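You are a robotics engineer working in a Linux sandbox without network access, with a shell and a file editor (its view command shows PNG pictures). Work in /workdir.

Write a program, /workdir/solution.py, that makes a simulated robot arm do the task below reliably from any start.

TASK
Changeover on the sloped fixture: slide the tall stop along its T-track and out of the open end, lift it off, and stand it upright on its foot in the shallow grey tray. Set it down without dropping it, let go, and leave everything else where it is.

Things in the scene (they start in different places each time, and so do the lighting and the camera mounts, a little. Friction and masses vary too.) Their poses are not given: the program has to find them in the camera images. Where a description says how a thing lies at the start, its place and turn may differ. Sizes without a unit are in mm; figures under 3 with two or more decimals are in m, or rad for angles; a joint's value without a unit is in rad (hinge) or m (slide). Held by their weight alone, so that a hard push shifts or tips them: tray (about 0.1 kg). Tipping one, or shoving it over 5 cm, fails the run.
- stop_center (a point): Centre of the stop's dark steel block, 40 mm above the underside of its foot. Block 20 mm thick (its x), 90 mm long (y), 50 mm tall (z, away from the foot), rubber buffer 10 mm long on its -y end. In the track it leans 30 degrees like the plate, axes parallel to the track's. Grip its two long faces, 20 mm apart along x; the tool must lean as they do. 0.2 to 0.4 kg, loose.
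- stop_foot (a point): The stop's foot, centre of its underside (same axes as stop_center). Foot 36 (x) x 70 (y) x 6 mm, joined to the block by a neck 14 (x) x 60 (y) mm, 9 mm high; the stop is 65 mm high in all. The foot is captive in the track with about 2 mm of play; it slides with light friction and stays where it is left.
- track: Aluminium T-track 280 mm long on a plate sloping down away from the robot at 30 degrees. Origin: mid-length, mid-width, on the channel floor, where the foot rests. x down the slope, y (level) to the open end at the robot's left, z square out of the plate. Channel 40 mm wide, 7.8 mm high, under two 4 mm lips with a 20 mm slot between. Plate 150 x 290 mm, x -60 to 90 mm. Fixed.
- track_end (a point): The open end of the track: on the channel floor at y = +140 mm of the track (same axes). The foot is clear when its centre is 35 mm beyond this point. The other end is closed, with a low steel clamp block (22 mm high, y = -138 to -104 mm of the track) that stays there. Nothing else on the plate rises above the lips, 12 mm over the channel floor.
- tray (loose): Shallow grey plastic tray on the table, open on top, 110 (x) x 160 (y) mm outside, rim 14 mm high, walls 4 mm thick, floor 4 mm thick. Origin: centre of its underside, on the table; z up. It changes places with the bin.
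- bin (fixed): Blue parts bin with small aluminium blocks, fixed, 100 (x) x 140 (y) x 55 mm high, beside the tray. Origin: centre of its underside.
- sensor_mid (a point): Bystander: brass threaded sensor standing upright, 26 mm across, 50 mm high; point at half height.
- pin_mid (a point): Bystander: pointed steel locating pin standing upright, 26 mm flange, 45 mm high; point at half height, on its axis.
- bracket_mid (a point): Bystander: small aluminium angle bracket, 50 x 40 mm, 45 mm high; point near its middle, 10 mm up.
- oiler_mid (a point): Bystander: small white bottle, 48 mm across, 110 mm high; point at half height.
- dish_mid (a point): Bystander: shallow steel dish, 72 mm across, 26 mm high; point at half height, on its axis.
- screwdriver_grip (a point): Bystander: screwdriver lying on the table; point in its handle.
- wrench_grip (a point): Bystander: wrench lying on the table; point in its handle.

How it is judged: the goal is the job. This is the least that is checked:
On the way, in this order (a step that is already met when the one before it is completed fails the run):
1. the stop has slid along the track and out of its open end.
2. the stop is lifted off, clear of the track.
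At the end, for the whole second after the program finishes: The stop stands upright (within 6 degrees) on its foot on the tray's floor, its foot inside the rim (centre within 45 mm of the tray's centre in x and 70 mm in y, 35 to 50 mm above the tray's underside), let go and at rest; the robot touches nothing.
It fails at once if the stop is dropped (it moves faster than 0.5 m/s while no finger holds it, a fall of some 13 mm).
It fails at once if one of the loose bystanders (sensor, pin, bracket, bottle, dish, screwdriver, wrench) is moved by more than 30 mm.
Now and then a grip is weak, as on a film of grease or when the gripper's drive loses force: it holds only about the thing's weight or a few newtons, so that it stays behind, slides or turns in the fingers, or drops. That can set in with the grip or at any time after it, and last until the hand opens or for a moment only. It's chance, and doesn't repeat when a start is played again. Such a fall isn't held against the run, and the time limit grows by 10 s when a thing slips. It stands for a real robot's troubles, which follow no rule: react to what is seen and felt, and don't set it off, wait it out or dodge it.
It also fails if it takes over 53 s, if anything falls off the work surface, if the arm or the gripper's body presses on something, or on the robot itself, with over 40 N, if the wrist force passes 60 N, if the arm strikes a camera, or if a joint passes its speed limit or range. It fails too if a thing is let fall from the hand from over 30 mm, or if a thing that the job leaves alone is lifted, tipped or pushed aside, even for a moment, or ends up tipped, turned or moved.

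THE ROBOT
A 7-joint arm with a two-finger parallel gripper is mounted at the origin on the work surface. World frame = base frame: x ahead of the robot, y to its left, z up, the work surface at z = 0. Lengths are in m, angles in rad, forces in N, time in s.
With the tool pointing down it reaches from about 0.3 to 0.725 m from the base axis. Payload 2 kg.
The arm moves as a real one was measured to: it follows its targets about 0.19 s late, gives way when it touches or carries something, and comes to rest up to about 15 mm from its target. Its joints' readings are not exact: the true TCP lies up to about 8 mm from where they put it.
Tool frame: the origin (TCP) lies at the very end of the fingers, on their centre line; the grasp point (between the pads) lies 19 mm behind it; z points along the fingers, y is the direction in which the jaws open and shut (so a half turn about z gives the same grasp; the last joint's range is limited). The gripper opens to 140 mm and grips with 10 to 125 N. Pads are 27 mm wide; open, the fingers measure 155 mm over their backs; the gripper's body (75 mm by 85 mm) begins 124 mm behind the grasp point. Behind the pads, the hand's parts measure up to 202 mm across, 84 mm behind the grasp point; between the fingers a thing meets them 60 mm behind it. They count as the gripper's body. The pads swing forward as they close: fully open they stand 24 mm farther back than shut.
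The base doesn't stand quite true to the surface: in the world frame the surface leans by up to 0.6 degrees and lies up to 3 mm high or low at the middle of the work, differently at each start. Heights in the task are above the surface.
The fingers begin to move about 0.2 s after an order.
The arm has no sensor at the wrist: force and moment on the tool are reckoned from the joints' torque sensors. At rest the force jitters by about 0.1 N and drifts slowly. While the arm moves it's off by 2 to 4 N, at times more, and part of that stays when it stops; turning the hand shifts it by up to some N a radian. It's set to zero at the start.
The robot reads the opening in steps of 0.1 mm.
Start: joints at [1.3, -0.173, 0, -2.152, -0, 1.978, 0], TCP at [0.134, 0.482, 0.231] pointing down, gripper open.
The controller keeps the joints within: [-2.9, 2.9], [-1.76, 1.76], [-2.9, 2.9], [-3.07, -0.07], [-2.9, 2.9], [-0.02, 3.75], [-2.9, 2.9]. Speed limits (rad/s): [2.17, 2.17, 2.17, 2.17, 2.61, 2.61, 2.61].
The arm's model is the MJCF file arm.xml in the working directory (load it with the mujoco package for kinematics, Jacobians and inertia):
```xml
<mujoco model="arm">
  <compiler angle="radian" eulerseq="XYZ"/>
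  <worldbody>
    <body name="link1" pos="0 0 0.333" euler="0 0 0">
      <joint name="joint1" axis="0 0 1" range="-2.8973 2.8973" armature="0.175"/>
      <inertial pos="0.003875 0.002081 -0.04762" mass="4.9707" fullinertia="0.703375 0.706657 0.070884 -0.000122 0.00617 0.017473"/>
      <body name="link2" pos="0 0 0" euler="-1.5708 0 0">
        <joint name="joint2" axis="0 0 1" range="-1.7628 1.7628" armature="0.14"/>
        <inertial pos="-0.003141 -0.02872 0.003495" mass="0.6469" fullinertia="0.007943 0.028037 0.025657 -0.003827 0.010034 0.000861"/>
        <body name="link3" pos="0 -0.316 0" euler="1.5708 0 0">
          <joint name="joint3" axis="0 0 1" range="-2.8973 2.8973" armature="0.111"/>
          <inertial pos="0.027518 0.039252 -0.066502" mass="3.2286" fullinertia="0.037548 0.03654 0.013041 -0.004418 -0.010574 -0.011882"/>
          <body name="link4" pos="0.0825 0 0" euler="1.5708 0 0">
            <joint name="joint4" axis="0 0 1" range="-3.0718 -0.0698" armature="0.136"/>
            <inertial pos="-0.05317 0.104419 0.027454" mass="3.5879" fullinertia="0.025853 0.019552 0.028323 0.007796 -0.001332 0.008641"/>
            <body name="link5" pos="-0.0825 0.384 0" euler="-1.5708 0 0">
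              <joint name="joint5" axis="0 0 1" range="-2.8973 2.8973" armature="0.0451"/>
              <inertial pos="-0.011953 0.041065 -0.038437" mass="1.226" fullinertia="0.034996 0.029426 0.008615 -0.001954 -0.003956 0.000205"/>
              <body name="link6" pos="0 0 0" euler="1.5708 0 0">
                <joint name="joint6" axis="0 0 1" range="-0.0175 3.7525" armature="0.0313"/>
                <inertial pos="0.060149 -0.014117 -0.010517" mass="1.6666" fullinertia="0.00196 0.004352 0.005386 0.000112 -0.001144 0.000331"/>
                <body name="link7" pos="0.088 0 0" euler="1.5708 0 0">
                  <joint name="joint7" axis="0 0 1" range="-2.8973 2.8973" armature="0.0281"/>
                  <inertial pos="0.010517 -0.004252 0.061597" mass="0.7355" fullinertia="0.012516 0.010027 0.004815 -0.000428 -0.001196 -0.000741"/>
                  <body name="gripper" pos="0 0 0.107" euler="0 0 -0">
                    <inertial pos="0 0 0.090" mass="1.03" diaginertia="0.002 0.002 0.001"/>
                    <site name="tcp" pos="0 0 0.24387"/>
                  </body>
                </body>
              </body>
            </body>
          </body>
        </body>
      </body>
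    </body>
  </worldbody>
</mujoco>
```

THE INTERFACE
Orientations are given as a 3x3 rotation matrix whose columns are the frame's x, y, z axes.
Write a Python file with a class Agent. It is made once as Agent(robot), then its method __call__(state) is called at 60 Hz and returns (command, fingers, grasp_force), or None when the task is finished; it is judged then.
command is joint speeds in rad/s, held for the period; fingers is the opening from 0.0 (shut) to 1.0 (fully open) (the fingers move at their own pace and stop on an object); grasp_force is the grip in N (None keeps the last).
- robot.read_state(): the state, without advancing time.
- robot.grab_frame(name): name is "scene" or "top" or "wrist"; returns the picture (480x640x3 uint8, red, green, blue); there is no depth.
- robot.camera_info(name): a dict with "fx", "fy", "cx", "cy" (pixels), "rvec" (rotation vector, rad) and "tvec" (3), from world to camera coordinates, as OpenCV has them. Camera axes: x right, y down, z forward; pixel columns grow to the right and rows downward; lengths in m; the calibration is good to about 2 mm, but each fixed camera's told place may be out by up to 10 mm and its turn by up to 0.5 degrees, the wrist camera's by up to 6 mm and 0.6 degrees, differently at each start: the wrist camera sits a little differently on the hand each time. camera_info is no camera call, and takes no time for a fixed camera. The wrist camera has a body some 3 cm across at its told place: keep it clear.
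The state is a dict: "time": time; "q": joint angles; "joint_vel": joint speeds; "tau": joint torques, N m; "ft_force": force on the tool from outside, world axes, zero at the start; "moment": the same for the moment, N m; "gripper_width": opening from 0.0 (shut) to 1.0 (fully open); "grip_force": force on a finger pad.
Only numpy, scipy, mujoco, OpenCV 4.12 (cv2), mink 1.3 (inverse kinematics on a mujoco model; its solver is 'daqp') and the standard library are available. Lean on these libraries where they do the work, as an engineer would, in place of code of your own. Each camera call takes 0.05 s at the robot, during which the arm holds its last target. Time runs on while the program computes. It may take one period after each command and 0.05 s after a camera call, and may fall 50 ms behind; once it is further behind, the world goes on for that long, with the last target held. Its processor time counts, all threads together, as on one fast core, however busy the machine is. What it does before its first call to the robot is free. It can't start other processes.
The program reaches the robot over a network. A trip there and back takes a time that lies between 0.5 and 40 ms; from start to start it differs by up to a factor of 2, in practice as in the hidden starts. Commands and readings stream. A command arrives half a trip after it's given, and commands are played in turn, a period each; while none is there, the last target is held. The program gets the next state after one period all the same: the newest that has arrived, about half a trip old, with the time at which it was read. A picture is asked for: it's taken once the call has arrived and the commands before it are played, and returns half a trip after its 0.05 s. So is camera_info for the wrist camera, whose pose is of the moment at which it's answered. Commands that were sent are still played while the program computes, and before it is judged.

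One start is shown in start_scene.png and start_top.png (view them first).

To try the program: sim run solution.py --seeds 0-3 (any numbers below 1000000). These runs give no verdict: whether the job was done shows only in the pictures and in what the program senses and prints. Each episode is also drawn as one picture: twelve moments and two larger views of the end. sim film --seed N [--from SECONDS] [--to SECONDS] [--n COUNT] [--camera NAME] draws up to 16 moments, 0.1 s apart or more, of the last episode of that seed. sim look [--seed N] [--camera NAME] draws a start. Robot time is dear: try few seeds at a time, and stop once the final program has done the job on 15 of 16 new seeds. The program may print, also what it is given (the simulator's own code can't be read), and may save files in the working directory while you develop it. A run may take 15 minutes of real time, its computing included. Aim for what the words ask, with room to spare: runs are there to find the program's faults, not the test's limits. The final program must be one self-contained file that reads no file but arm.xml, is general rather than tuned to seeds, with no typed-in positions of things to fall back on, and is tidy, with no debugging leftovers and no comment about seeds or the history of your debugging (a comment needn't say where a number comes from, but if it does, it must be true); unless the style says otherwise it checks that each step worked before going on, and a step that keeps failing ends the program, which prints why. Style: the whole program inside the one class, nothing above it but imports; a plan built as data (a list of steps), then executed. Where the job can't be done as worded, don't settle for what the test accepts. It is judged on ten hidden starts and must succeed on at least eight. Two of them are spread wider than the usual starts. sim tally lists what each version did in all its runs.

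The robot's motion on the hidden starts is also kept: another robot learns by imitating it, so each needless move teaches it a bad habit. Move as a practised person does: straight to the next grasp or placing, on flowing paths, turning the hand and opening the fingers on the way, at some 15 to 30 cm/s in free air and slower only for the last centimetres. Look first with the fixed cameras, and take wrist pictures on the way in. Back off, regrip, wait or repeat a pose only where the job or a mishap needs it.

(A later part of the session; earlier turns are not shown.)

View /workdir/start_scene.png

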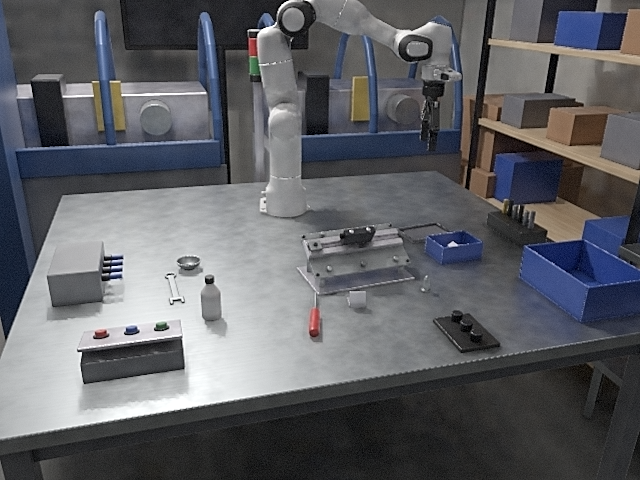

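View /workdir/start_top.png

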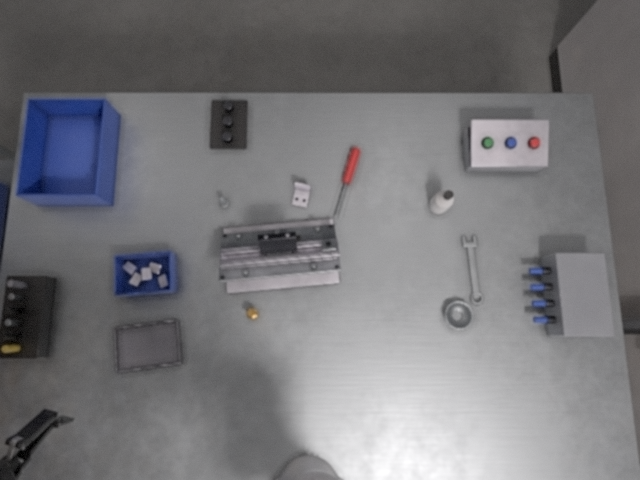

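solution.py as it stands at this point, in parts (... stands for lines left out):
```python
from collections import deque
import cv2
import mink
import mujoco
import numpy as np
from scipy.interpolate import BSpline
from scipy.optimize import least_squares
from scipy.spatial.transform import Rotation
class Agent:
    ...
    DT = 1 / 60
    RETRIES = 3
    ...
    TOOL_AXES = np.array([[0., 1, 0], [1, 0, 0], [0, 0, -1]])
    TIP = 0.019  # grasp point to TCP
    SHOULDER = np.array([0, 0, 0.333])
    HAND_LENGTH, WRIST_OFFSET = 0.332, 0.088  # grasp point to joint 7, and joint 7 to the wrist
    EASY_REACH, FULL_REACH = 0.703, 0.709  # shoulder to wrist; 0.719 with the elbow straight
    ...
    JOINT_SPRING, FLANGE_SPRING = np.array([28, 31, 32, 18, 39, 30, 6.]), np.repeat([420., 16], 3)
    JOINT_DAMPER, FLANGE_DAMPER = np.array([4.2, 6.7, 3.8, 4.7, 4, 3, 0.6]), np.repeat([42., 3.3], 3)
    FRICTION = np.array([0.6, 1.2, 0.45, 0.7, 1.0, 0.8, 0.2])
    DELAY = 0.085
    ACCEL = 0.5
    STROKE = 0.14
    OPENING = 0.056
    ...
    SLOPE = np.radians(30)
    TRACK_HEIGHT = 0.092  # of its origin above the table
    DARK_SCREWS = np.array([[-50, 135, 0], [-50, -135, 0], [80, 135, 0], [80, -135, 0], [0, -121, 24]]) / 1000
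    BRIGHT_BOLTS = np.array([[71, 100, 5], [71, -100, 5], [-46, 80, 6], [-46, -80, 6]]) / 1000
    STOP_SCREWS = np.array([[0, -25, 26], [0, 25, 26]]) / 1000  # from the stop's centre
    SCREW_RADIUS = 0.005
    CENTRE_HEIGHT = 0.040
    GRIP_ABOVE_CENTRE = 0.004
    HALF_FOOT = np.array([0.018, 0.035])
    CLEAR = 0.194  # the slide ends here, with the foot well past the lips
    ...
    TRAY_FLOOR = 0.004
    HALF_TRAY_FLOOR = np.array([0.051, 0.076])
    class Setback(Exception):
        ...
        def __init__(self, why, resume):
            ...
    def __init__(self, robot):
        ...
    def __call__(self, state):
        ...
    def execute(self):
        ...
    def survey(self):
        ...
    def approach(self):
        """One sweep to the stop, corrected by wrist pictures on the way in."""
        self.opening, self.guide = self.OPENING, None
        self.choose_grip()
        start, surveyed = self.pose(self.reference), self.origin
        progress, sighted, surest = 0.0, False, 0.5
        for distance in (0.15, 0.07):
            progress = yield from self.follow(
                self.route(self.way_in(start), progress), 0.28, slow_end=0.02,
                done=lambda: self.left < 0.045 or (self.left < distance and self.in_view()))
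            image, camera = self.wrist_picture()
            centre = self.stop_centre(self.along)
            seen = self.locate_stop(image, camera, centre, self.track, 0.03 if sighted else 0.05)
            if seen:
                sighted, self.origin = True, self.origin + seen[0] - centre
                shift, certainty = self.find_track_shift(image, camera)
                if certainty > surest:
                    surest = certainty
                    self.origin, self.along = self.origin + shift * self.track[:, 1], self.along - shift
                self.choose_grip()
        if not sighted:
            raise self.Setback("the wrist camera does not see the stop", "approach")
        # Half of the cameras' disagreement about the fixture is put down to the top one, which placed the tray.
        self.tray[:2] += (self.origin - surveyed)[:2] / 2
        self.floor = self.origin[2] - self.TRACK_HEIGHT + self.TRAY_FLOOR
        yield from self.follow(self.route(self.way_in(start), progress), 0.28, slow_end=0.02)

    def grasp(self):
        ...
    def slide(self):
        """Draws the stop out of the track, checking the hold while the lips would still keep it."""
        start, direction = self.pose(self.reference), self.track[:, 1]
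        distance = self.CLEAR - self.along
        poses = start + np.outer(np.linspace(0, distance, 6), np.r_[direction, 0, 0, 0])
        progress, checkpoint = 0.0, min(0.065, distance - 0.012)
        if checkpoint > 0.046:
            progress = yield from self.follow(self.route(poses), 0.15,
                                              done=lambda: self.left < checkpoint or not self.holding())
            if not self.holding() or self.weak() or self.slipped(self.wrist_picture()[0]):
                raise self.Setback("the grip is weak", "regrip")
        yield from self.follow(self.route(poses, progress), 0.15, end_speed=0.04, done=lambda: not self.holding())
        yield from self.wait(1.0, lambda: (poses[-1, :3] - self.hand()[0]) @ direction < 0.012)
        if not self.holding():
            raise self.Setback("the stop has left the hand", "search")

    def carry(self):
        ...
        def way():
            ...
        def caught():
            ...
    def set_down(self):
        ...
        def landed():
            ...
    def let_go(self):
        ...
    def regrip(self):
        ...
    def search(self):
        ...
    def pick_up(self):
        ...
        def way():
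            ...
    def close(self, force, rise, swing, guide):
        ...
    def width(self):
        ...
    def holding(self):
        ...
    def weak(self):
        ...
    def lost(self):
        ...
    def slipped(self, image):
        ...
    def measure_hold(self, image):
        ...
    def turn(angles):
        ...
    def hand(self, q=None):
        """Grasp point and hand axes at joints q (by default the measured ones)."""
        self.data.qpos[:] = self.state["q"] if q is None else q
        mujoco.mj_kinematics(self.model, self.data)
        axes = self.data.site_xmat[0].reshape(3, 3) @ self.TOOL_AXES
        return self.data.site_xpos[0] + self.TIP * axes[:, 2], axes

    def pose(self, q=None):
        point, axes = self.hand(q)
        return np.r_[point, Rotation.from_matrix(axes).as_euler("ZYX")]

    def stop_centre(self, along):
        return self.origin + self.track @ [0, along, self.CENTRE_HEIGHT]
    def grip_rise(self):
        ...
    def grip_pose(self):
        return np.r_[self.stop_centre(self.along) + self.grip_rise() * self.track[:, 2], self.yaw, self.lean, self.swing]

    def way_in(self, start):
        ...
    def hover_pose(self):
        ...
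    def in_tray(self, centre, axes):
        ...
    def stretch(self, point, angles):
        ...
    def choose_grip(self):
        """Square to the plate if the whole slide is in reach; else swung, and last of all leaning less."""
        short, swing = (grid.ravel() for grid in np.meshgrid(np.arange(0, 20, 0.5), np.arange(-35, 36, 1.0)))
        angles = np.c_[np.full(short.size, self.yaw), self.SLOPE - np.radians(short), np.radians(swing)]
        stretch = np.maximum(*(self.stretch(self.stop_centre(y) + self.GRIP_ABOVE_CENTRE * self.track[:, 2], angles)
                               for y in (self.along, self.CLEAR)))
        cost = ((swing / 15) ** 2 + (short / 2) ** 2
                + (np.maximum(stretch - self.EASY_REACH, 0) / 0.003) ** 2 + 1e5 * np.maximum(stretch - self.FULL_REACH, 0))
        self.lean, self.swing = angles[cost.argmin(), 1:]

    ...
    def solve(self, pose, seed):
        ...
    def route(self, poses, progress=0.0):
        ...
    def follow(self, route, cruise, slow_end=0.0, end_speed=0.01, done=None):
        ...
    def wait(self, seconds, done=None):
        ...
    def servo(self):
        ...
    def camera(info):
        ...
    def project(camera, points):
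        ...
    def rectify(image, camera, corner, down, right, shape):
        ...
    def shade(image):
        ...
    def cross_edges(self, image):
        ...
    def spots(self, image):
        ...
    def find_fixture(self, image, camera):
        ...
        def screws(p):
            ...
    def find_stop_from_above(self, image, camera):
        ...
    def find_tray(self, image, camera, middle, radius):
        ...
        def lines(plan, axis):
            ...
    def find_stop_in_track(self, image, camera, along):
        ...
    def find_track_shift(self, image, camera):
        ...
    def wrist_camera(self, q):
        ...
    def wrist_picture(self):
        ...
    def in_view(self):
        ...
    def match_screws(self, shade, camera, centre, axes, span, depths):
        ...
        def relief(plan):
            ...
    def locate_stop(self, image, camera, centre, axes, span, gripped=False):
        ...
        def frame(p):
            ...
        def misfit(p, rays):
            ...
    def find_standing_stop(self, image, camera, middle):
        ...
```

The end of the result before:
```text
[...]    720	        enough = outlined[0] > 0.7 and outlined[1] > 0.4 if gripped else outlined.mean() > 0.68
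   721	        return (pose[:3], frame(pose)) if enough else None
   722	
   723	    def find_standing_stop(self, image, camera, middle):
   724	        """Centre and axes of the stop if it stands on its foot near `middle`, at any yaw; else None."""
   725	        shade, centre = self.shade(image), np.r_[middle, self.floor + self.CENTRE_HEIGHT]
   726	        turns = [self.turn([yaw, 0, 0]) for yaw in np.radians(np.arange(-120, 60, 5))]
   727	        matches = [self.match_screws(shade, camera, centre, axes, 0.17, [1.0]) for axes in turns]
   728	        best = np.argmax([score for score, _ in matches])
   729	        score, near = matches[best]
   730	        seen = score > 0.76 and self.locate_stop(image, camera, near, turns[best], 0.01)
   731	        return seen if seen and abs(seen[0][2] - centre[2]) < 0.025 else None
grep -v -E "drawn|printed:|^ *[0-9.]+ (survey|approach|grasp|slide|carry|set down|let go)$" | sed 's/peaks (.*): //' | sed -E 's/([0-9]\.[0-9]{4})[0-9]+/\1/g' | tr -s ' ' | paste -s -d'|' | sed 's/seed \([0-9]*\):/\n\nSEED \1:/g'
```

```bash
cd /workdir && python - <<'E'
s=open('solution.py').read()
def rep(a,b):
    global s
    assert s.count(a)==1,a
    s=s.replace(a,b)
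rep("""        return np.r_[self.stop_centre(self.along) + self.grip_rise() * self.track[:, 2], self.yaw, self.lean, self.swing]
""","""        point = self.stop_centre(self.along) + self.grip_rise() * self.track[:, 2]
        return np.r_[point, self.yaw, self.lean, self.swing]
""")
rep("""        cost = ((swing / 15) ** 2 + (short / 2) ** 2
                + (np.maximum(stretch - self.EASY_REACH, 0) / 0.003) ** 2 + 1e5 * np.maximum(stretch - self.FULL_REACH, 0))
""","""        cost = ((swing / 15) ** 2 + (short / 2) ** 2 + (np.maximum(stretch - self.EASY_REACH, 0) / 0.003) ** 2
                + 1e5 * np.maximum(stretch - self.FULL_REACH, 0))
""")
rep("def pose(self, q=None):","def pose(self, q):")
open('solution.py','w').write(s)
E
grep -n "self.pose(" solution.py | grep -v "self.pose(self.reference)"; awk 'length>120' solution.py; sim run solution.py --seeds 100-107
```

```text
seed 100: ran (11.68 s, 0.13 s of it while the program computed)
  peaks (forces smoothed over 0.04 s; joint_speed as a share of its limit): {'wrist_N': 4.08, 'joint_speed': 0.5}
  printed:
    The stop stands in the tray.
seed 101: ran (11.65 s, 0.12 s of it while the program computed)
  peaks (forces smoothed over 0.04 s; joint_speed as a share of its limit): {'wrist_N': 5.77, 'joint_speed': 0.45}
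  printed:
    The stop stands in the tray.
seed 102: ran (12.52 s, 0.14 s of it while the program computed)
  peaks (forces smoothed over 0.04 s; joint_speed as a share of its limit): {'wrist_N': 6.33, 'joint_speed': 0.31}
  printed:
    At 5.5 s, in 'slide': the grip is weak.
    The stop stands in the tray.
seed 103: ran (13.57 s, 0.15 s of it while the program computed)
  peaks (forces smoothed over 0.04 s; joint_speed as a share of its limit): {'wrist_N': 8.49, 'joint_speed': 0.3}
  printed:
    The stop stands in the tray.
seed 104: ran (11.17 s, 0.12 s of it while the program computed)
  peaks (forces smoothed over 0.04 s; joint_speed as a share of its limit): {'wrist_N': 4.83, 'joint_speed': 0.53}
  printed:
    The stop stands in the tray.
seed 105: ran (12.61 s, 0.12 s of it while the program computed)
  peaks (forces smoothed over 0.04 s; joint_speed as a share of its limit): {'wrist_N': 8.69, 'joint_speed': 0.49}
  printed:
    The stop stands in the tray.
seed 106: ran (11.54 s, 0.12 s of it while the program computed)
  peaks (forces smoothed over 0.04 s; joint_speed as a share of its limit): {'wrist_N': 4.69, 'joint_speed': 0.34}
  printed:
    The stop stands in the tray.
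seed 107: ran (12.42 s, 0.17 s of it while the program computed)
  peaks (forces smoothed over 0.04 s; joint_speed as a share of its limit): {'wrist_N': 7.13, 'joint_speed': 0.36}
  printed:
    The stop stands in the tray.
seed 100 drawn, picture: /workdir/pics/film_102_100.png
seed 101 drawn, picture: /workdir/pics/film_102_101.png
seed 102 drawn, picture: /workdir/pics/film_102_102.png
seed 103 drawn, picture: /workdir/pics/film_102_103.png
seed 104 drawn, picture: /workdir/pics/film_102_104.png
seed 105 drawn, picture: /workdir/pics/film_102_105.png
seed 106 drawn, picture: /workdir/pics/film_102_106.png
seed 107 drawn, picture: /workdir/pics/film_102_107.png
8 run
```

```bash
cd /workdir && sim run solution.py --seeds 108-115; python -c "
import cv2; print(cv2.imread('pics/film_102_100.png').shape)"
```

View /workdir/pics/film_102_103.png

```text
seed 108: ran (12.42 s, 0.14 s of it while the program computed)
  peaks (forces smoothed over 0.04 s; joint_speed as a share of its limit): {'wrist_N': 4.71, 'joint_speed': 0.46}
  printed:
    The stop stands in the tray.
seed 109: ran (12.04 s, 0.15 s of it while the program computed)
  peaks (forces smoothed over 0.04 s; joint_speed as a share of its limit): {'wrist_N': 7.01, 'joint_speed': 0.55}
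  printed:
    The stop stands in the tray.
seed 110: ran (11.45 s, 0.13 s of it while the program computed)
  peaks (forces smoothed over 0.04 s; joint_speed as a share of its limit): {'wrist_N': 5.68, 'joint_speed': 0.57}
  printed:
    The stop stands in the tray.
seed 111: ran (12.25 s, 0.15 s of it while the program computed)
  peaks (forces smoothed over 0.04 s; joint_speed as a share of its limit): {'wrist_N': 7.11, 'joint_speed': 0.38}
  printed:
    The stop stands in the tray.
seed 112: ran (11.62 s, 0.15 s of it while the program computed)
  peaks (forces smoothed over 0.04 s; joint_speed as a share of its limit): {'wrist_N': 6.16, 'joint_speed': 0.5}
  printed:
    The stop stands in the tray.
seed 113: ran (12.49 s, 0.16 s of it while the program computed)
  peaks (forces smoothed over 0.04 s; joint_speed as a share of its limit): {'wrist_N': 5.17, 'joint_speed': 0.35}
  printed:
    The stop stands in the tray.
seed 114: ran (12.1 s, 0.2 s of it while the program computed)
  peaks (forces smoothed over 0.04 s; joint_speed as a share of its limit): {'wrist_N': 8.42, 'joint_speed': 0.32}
  printed:
    The stop stands in the tray.
seed 115: ran (14.14 s, 0.17 s of it while the program computed)
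  peaks (forces smoothed over 0.04 s; joint_speed as a share of its limit): {'wrist_N': 14.94, 'joint_speed': 0.5}
  printed:
    At 5.4 s, in 'slide': the grip is weak.
    The stop stands in the tray.
seed 108 drawn, picture: /workdir/pics/film_110_108.png
seed 109 drawn, picture: /workdir/pics/film_110_109.png
seed 110 drawn, picture: /workdir/pics/film_110_110.png
seed 111 drawn, picture: /workdir/pics/film_110_111.png
seed 112 drawn, picture: /workdir/pics/film_110_112.png
seed 113 drawn, picture: /workdir/pics/film_110_113.png
seed 114 drawn, picture: /workdir/pics/film_110_114.png
seed 115 drawn, picture: /workdir/pics/film_110_115.png
8 run
(1125, 1200, 3)
```

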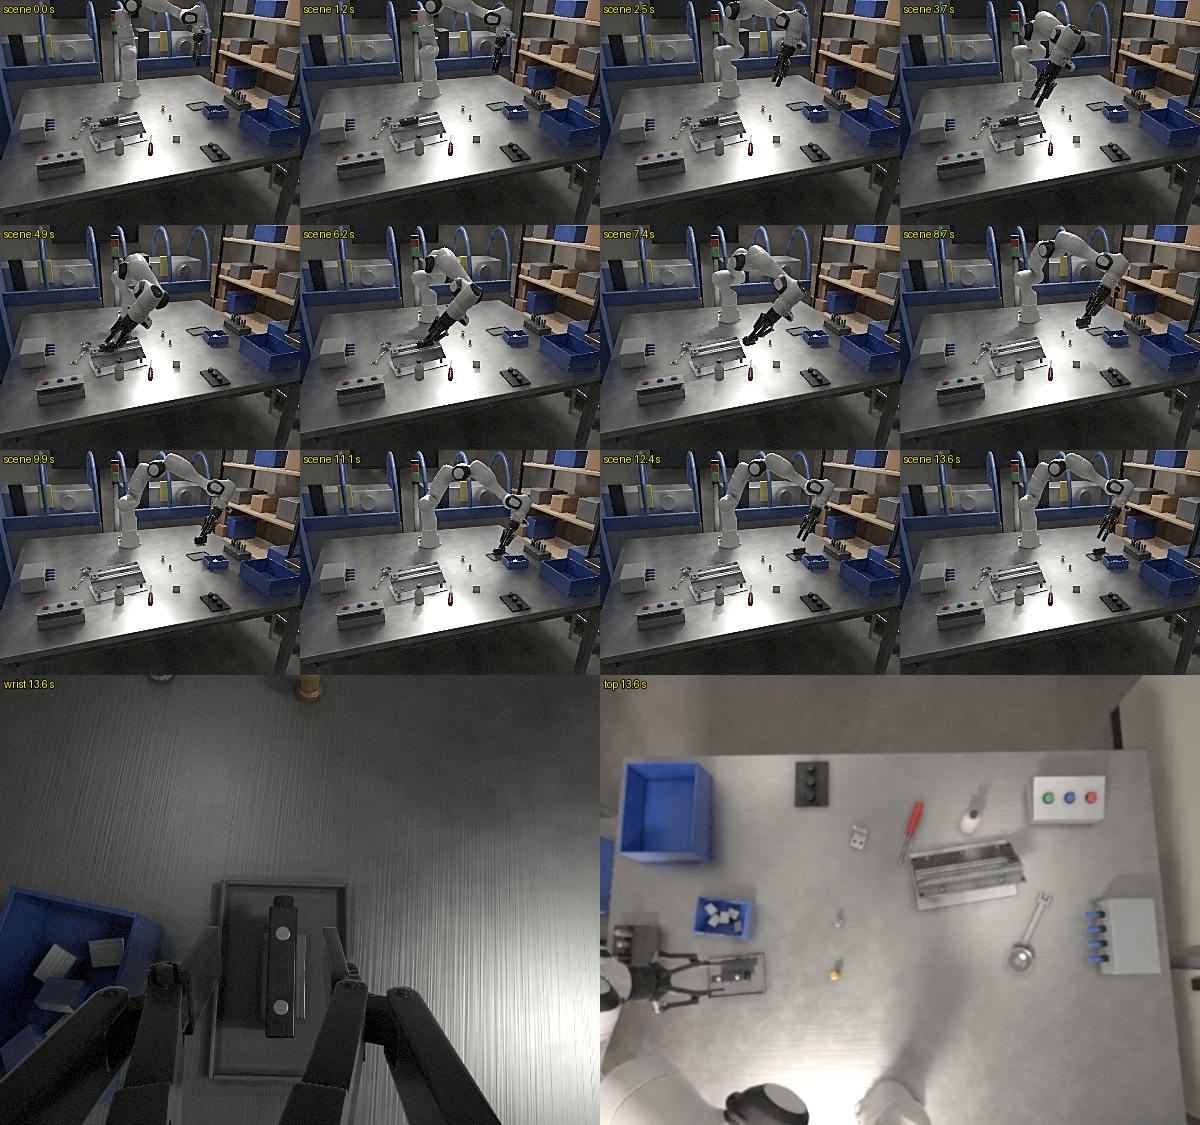

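```bash
cd /workdir && python - <<'E'
import cv2,numpy as np,glob
W=[];T=[]
for s in range(100,116):
    im=cv2.imread(glob.glob(f'pics/film_*_{s}.png')[-1])
    w=cv2.resize(im[675:,:600],(400,300),interpolation=cv2.INTER_AREA); w=(255*(w/255.)**0.7).astype(np.uint8)
    cv2.putText(w,str(s),(330,22),0,0.7,(0,255,255),2);W.append(w)
    a=im[:225,:300];b=im[450:675,900:]
    t=np.hstack([a,b]).copy();cv2.putText(t,str(s),(250,215),0,0.7,(0,255,255),2);T.append(t)
cv2.imwrite('pics/final_wrist.png',np.vstack([np.hstack(W[i:i+4]) for i in range(0,16,4)]))
T+= [T[0]*0]*2
cv2.imwrite('pics/final_scene.png',np.vstack([np.hstack(T[i:i+3]) for i in range(0,18,3)]))
E
sim tally
```

View /workdir/pics/final_wrist.png

View /workdir/pics/final_scene.png

```text
version 1, dev/snap.py: 2 runs, on seeds 0-1; peak wrist force 0 N, highest fall 0 mm, largest shift of a thing to be left alone 0 mm
version 2, dev/snap.py: 22 runs, on seeds 2-23; peak wrist force 0 N, highest fall 0 mm, largest shift of a thing to be left alone 0 mm
version 3, dev/probe.py: 2 runs, on seeds 7-8; peak wrist force 20 N, highest fall 0 mm, largest shift of a thing to be left alone 0 mm
version 4, dev/rec.py: 3 runs, on seeds 7-9; peak wrist force 52 N, highest fall 1 mm, largest shift of a thing to be left alone 0 mm
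version 5, dev/rec.py: 40 runs, on seeds 2-5,10-41; peak wrist force 45 N, highest fall 0 mm, largest shift of a thing to be left alone 0 mm
version 6, dev/drop.py: 18 runs, on seeds 42-51; peak wrist force 19 N, highest fall 130 mm, largest shift of a thing to be left alone 105 mm
version 7, dev/rec.py: 1 runs, on seeds 35; peak wrist force 5 N, highest fall 0 mm, largest shift of a thing to be left alone 0 mm
version 8, dev/part.py: 3 runs, on seeds 52-54; peak wrist force 27 N, highest fall 0 mm, largest shift of a thing to be left alone 0 mm
version 9, dev/part.py: 3 runs, on seeds 55-57; peak wrist force 10 N, highest fall 0 mm, largest shift of a thing to be left alone 0 mm
version 10, solution.py as it stands: 16 runs, on seeds 100-115; peak wrist force 15 N, highest fall 1 mm, largest shift of a thing to be left alone 0 mm
```

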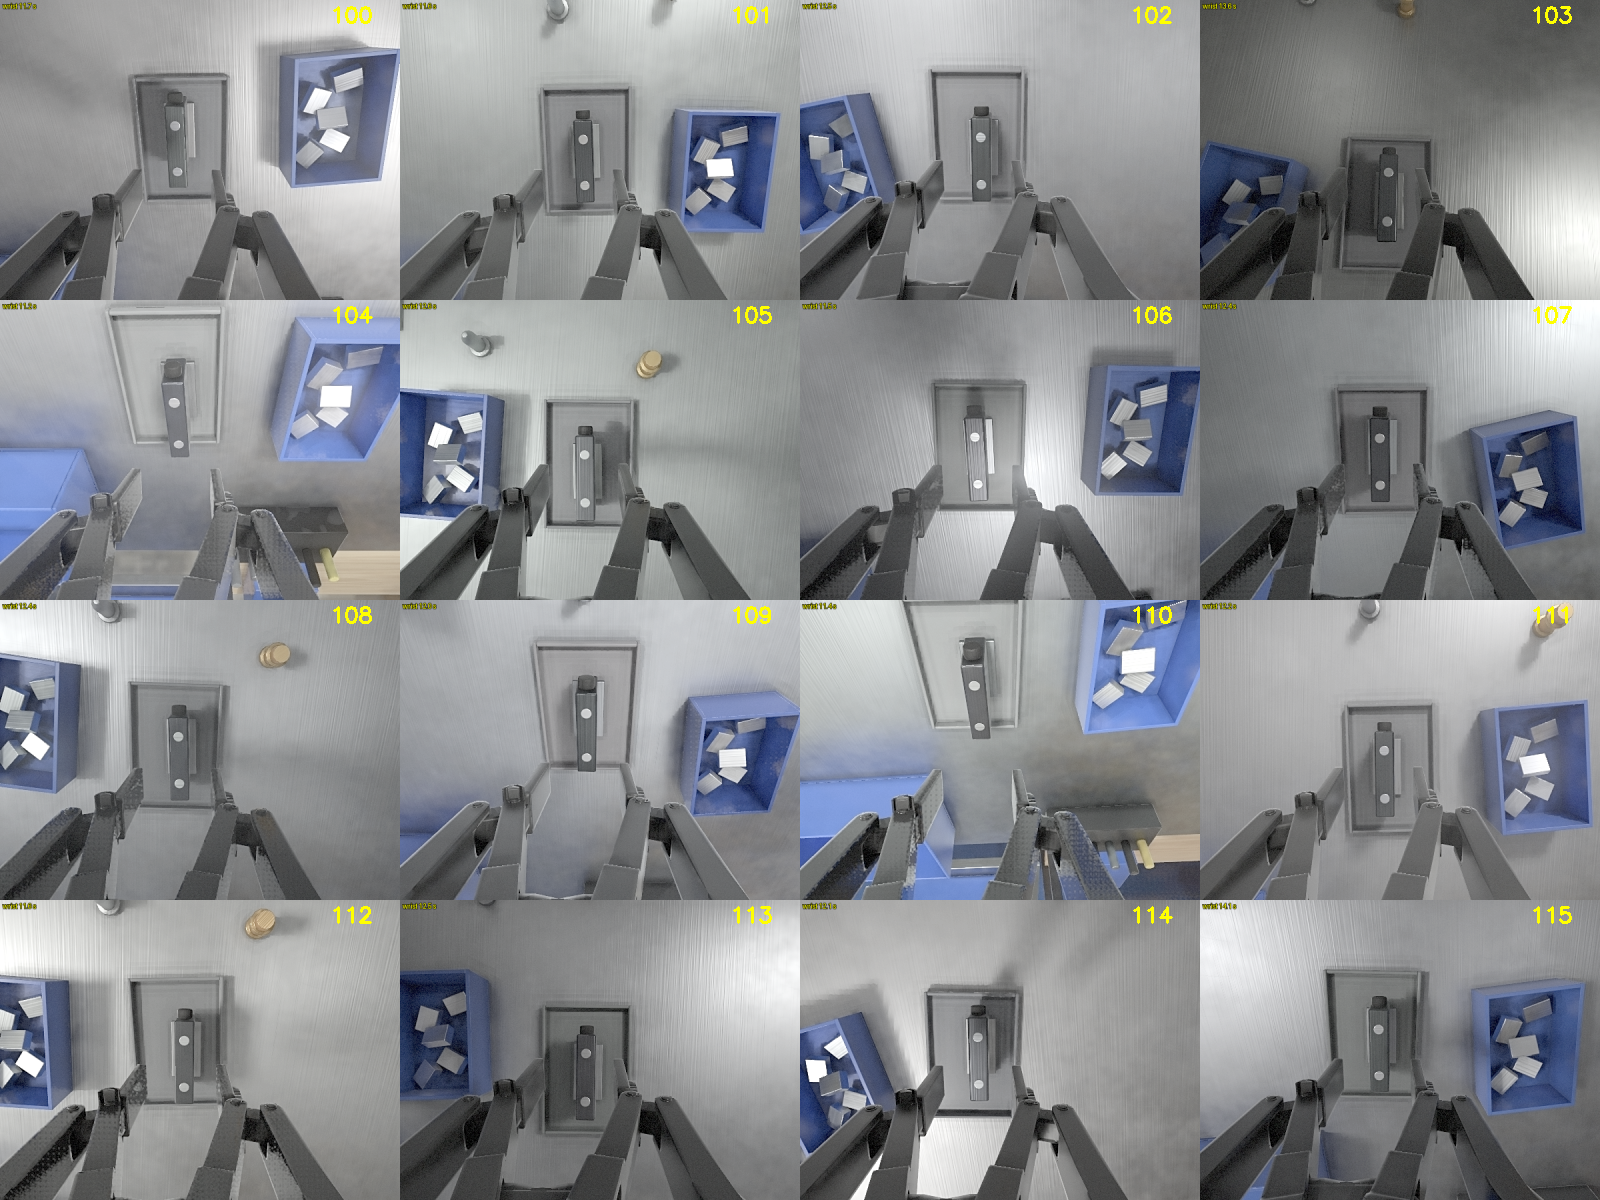

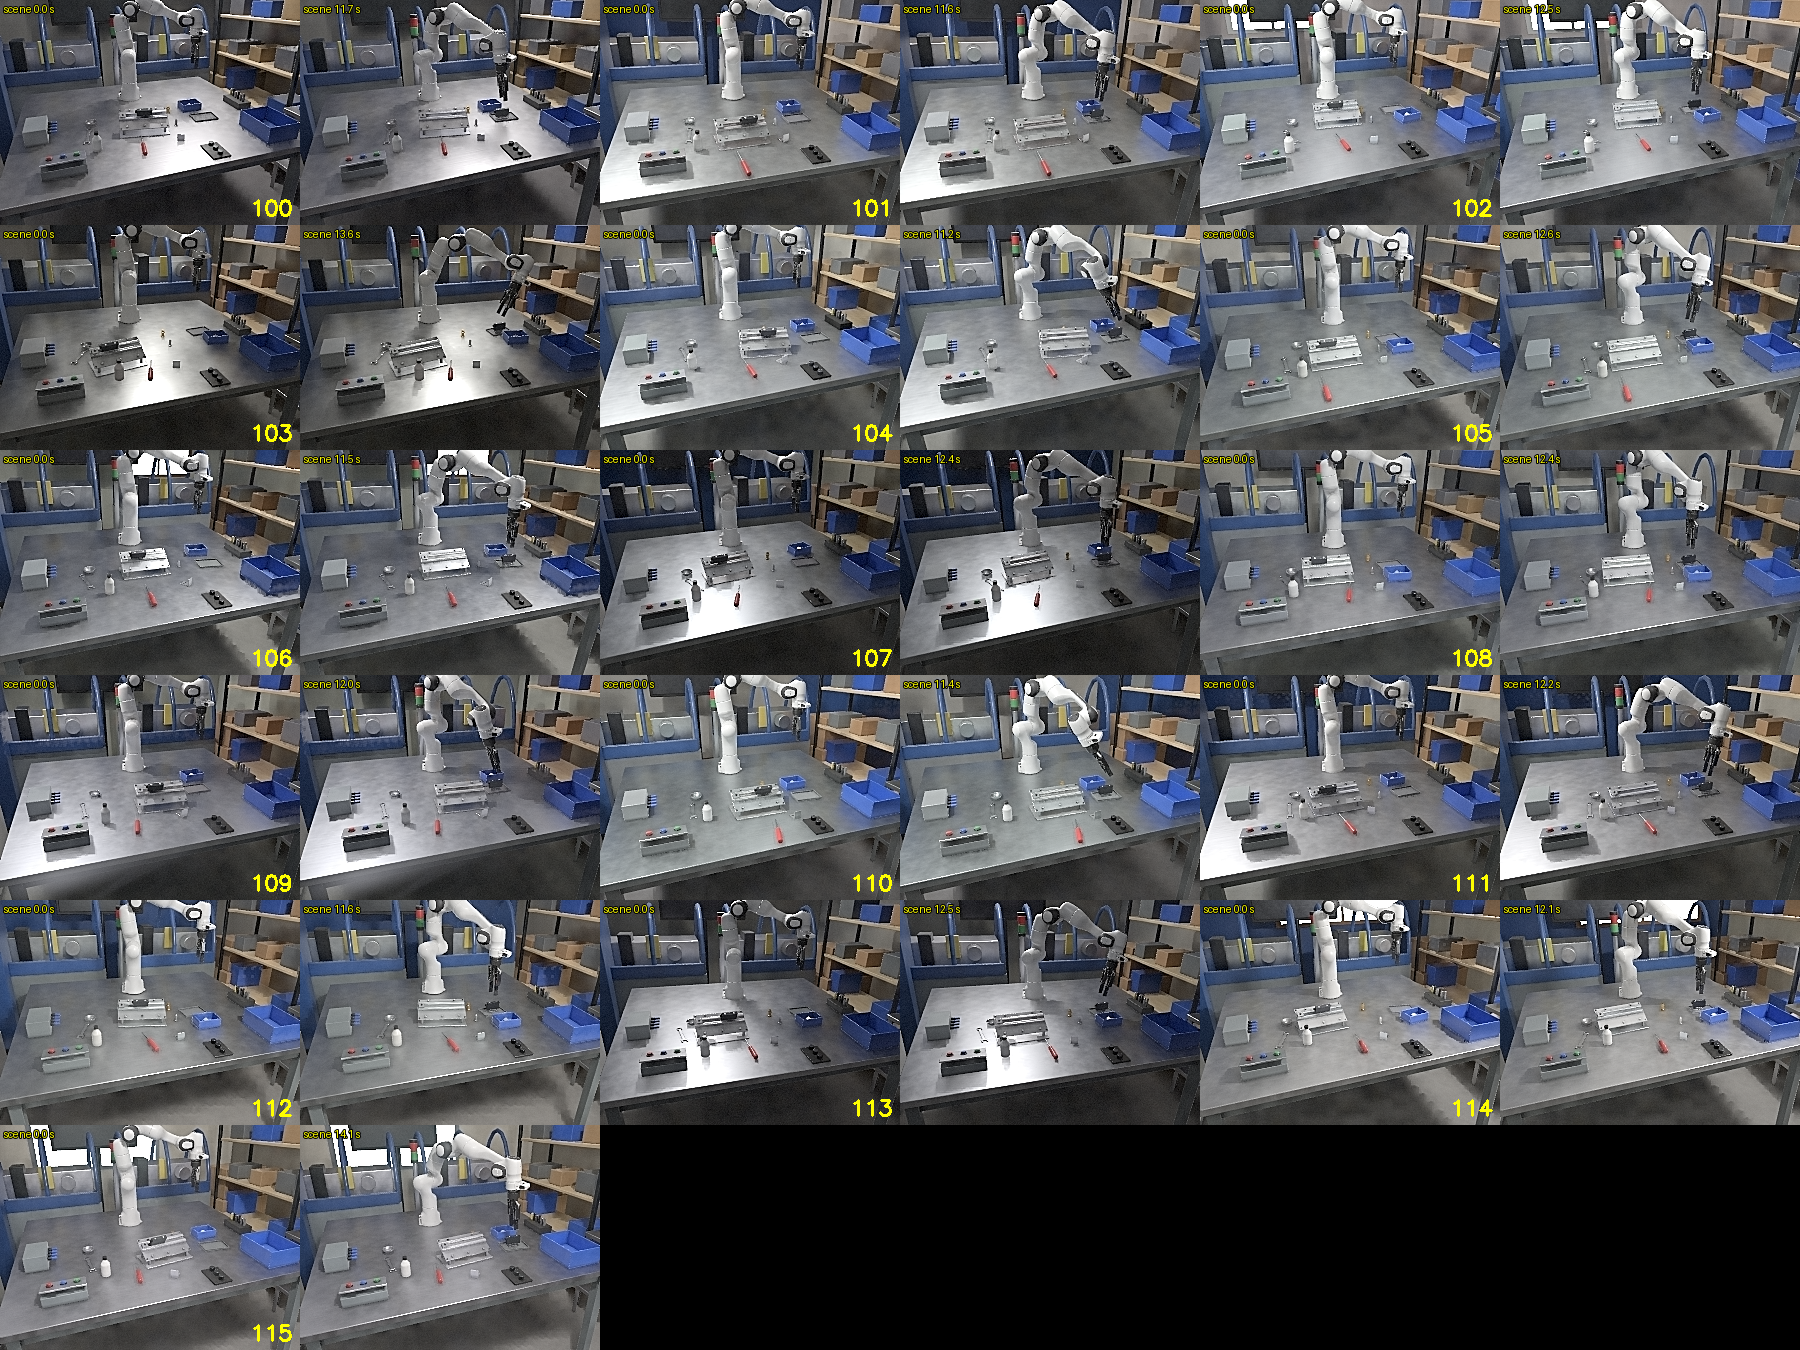

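```bash
cd /workdir && python - <<'E'
import cv2,numpy as np,glob
cv2.imwrite('pics/final_two.png',np.vstack([cv2.imread(glob.glob(f'pics/film_*_{s}.png')[-1])[675:] for s in (104,110)]))
E
grep -n -i -E "seed|debug|dbg|open\(|pickle" solution.py
```

View /workdir/pics/final_two.png

```text
409:    def solve(self, pose, seed):
417:        self.config.update(seed)
```

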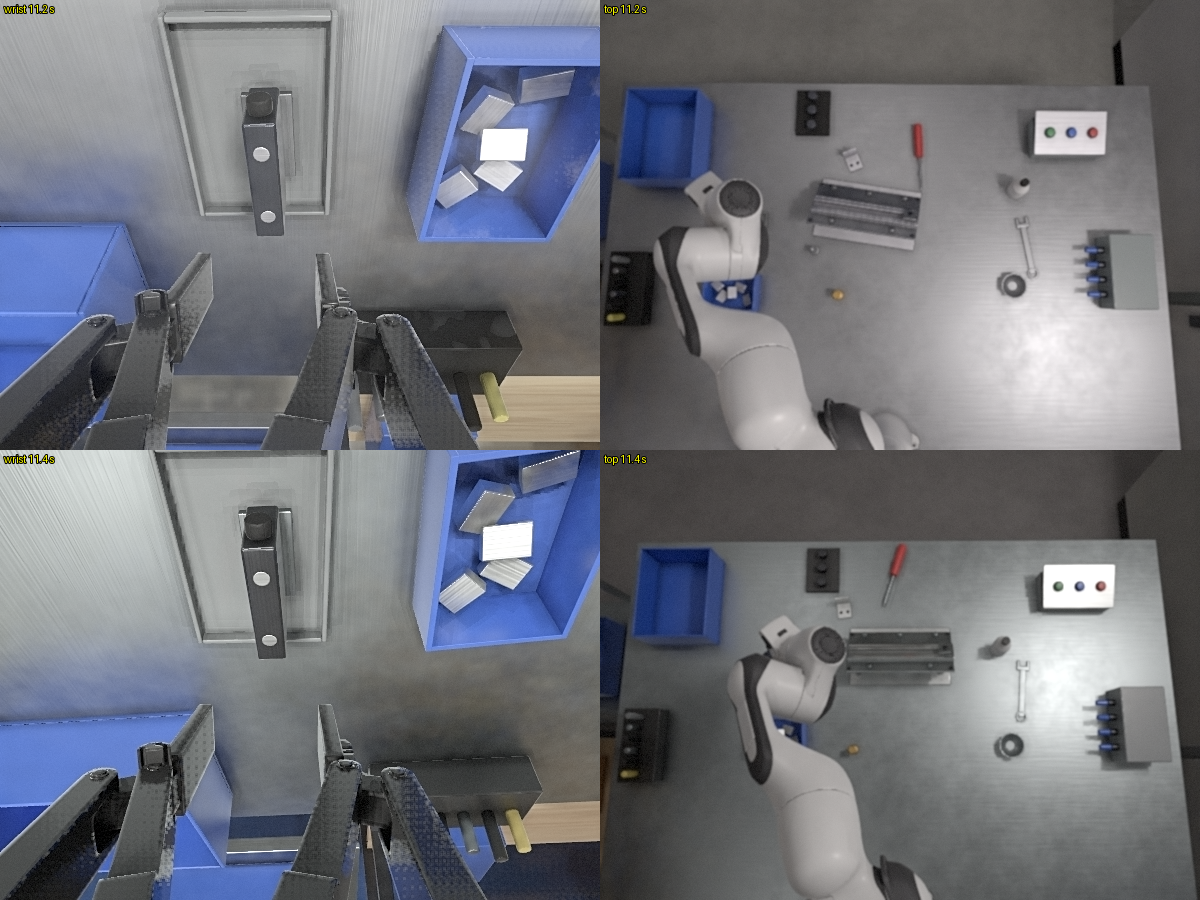

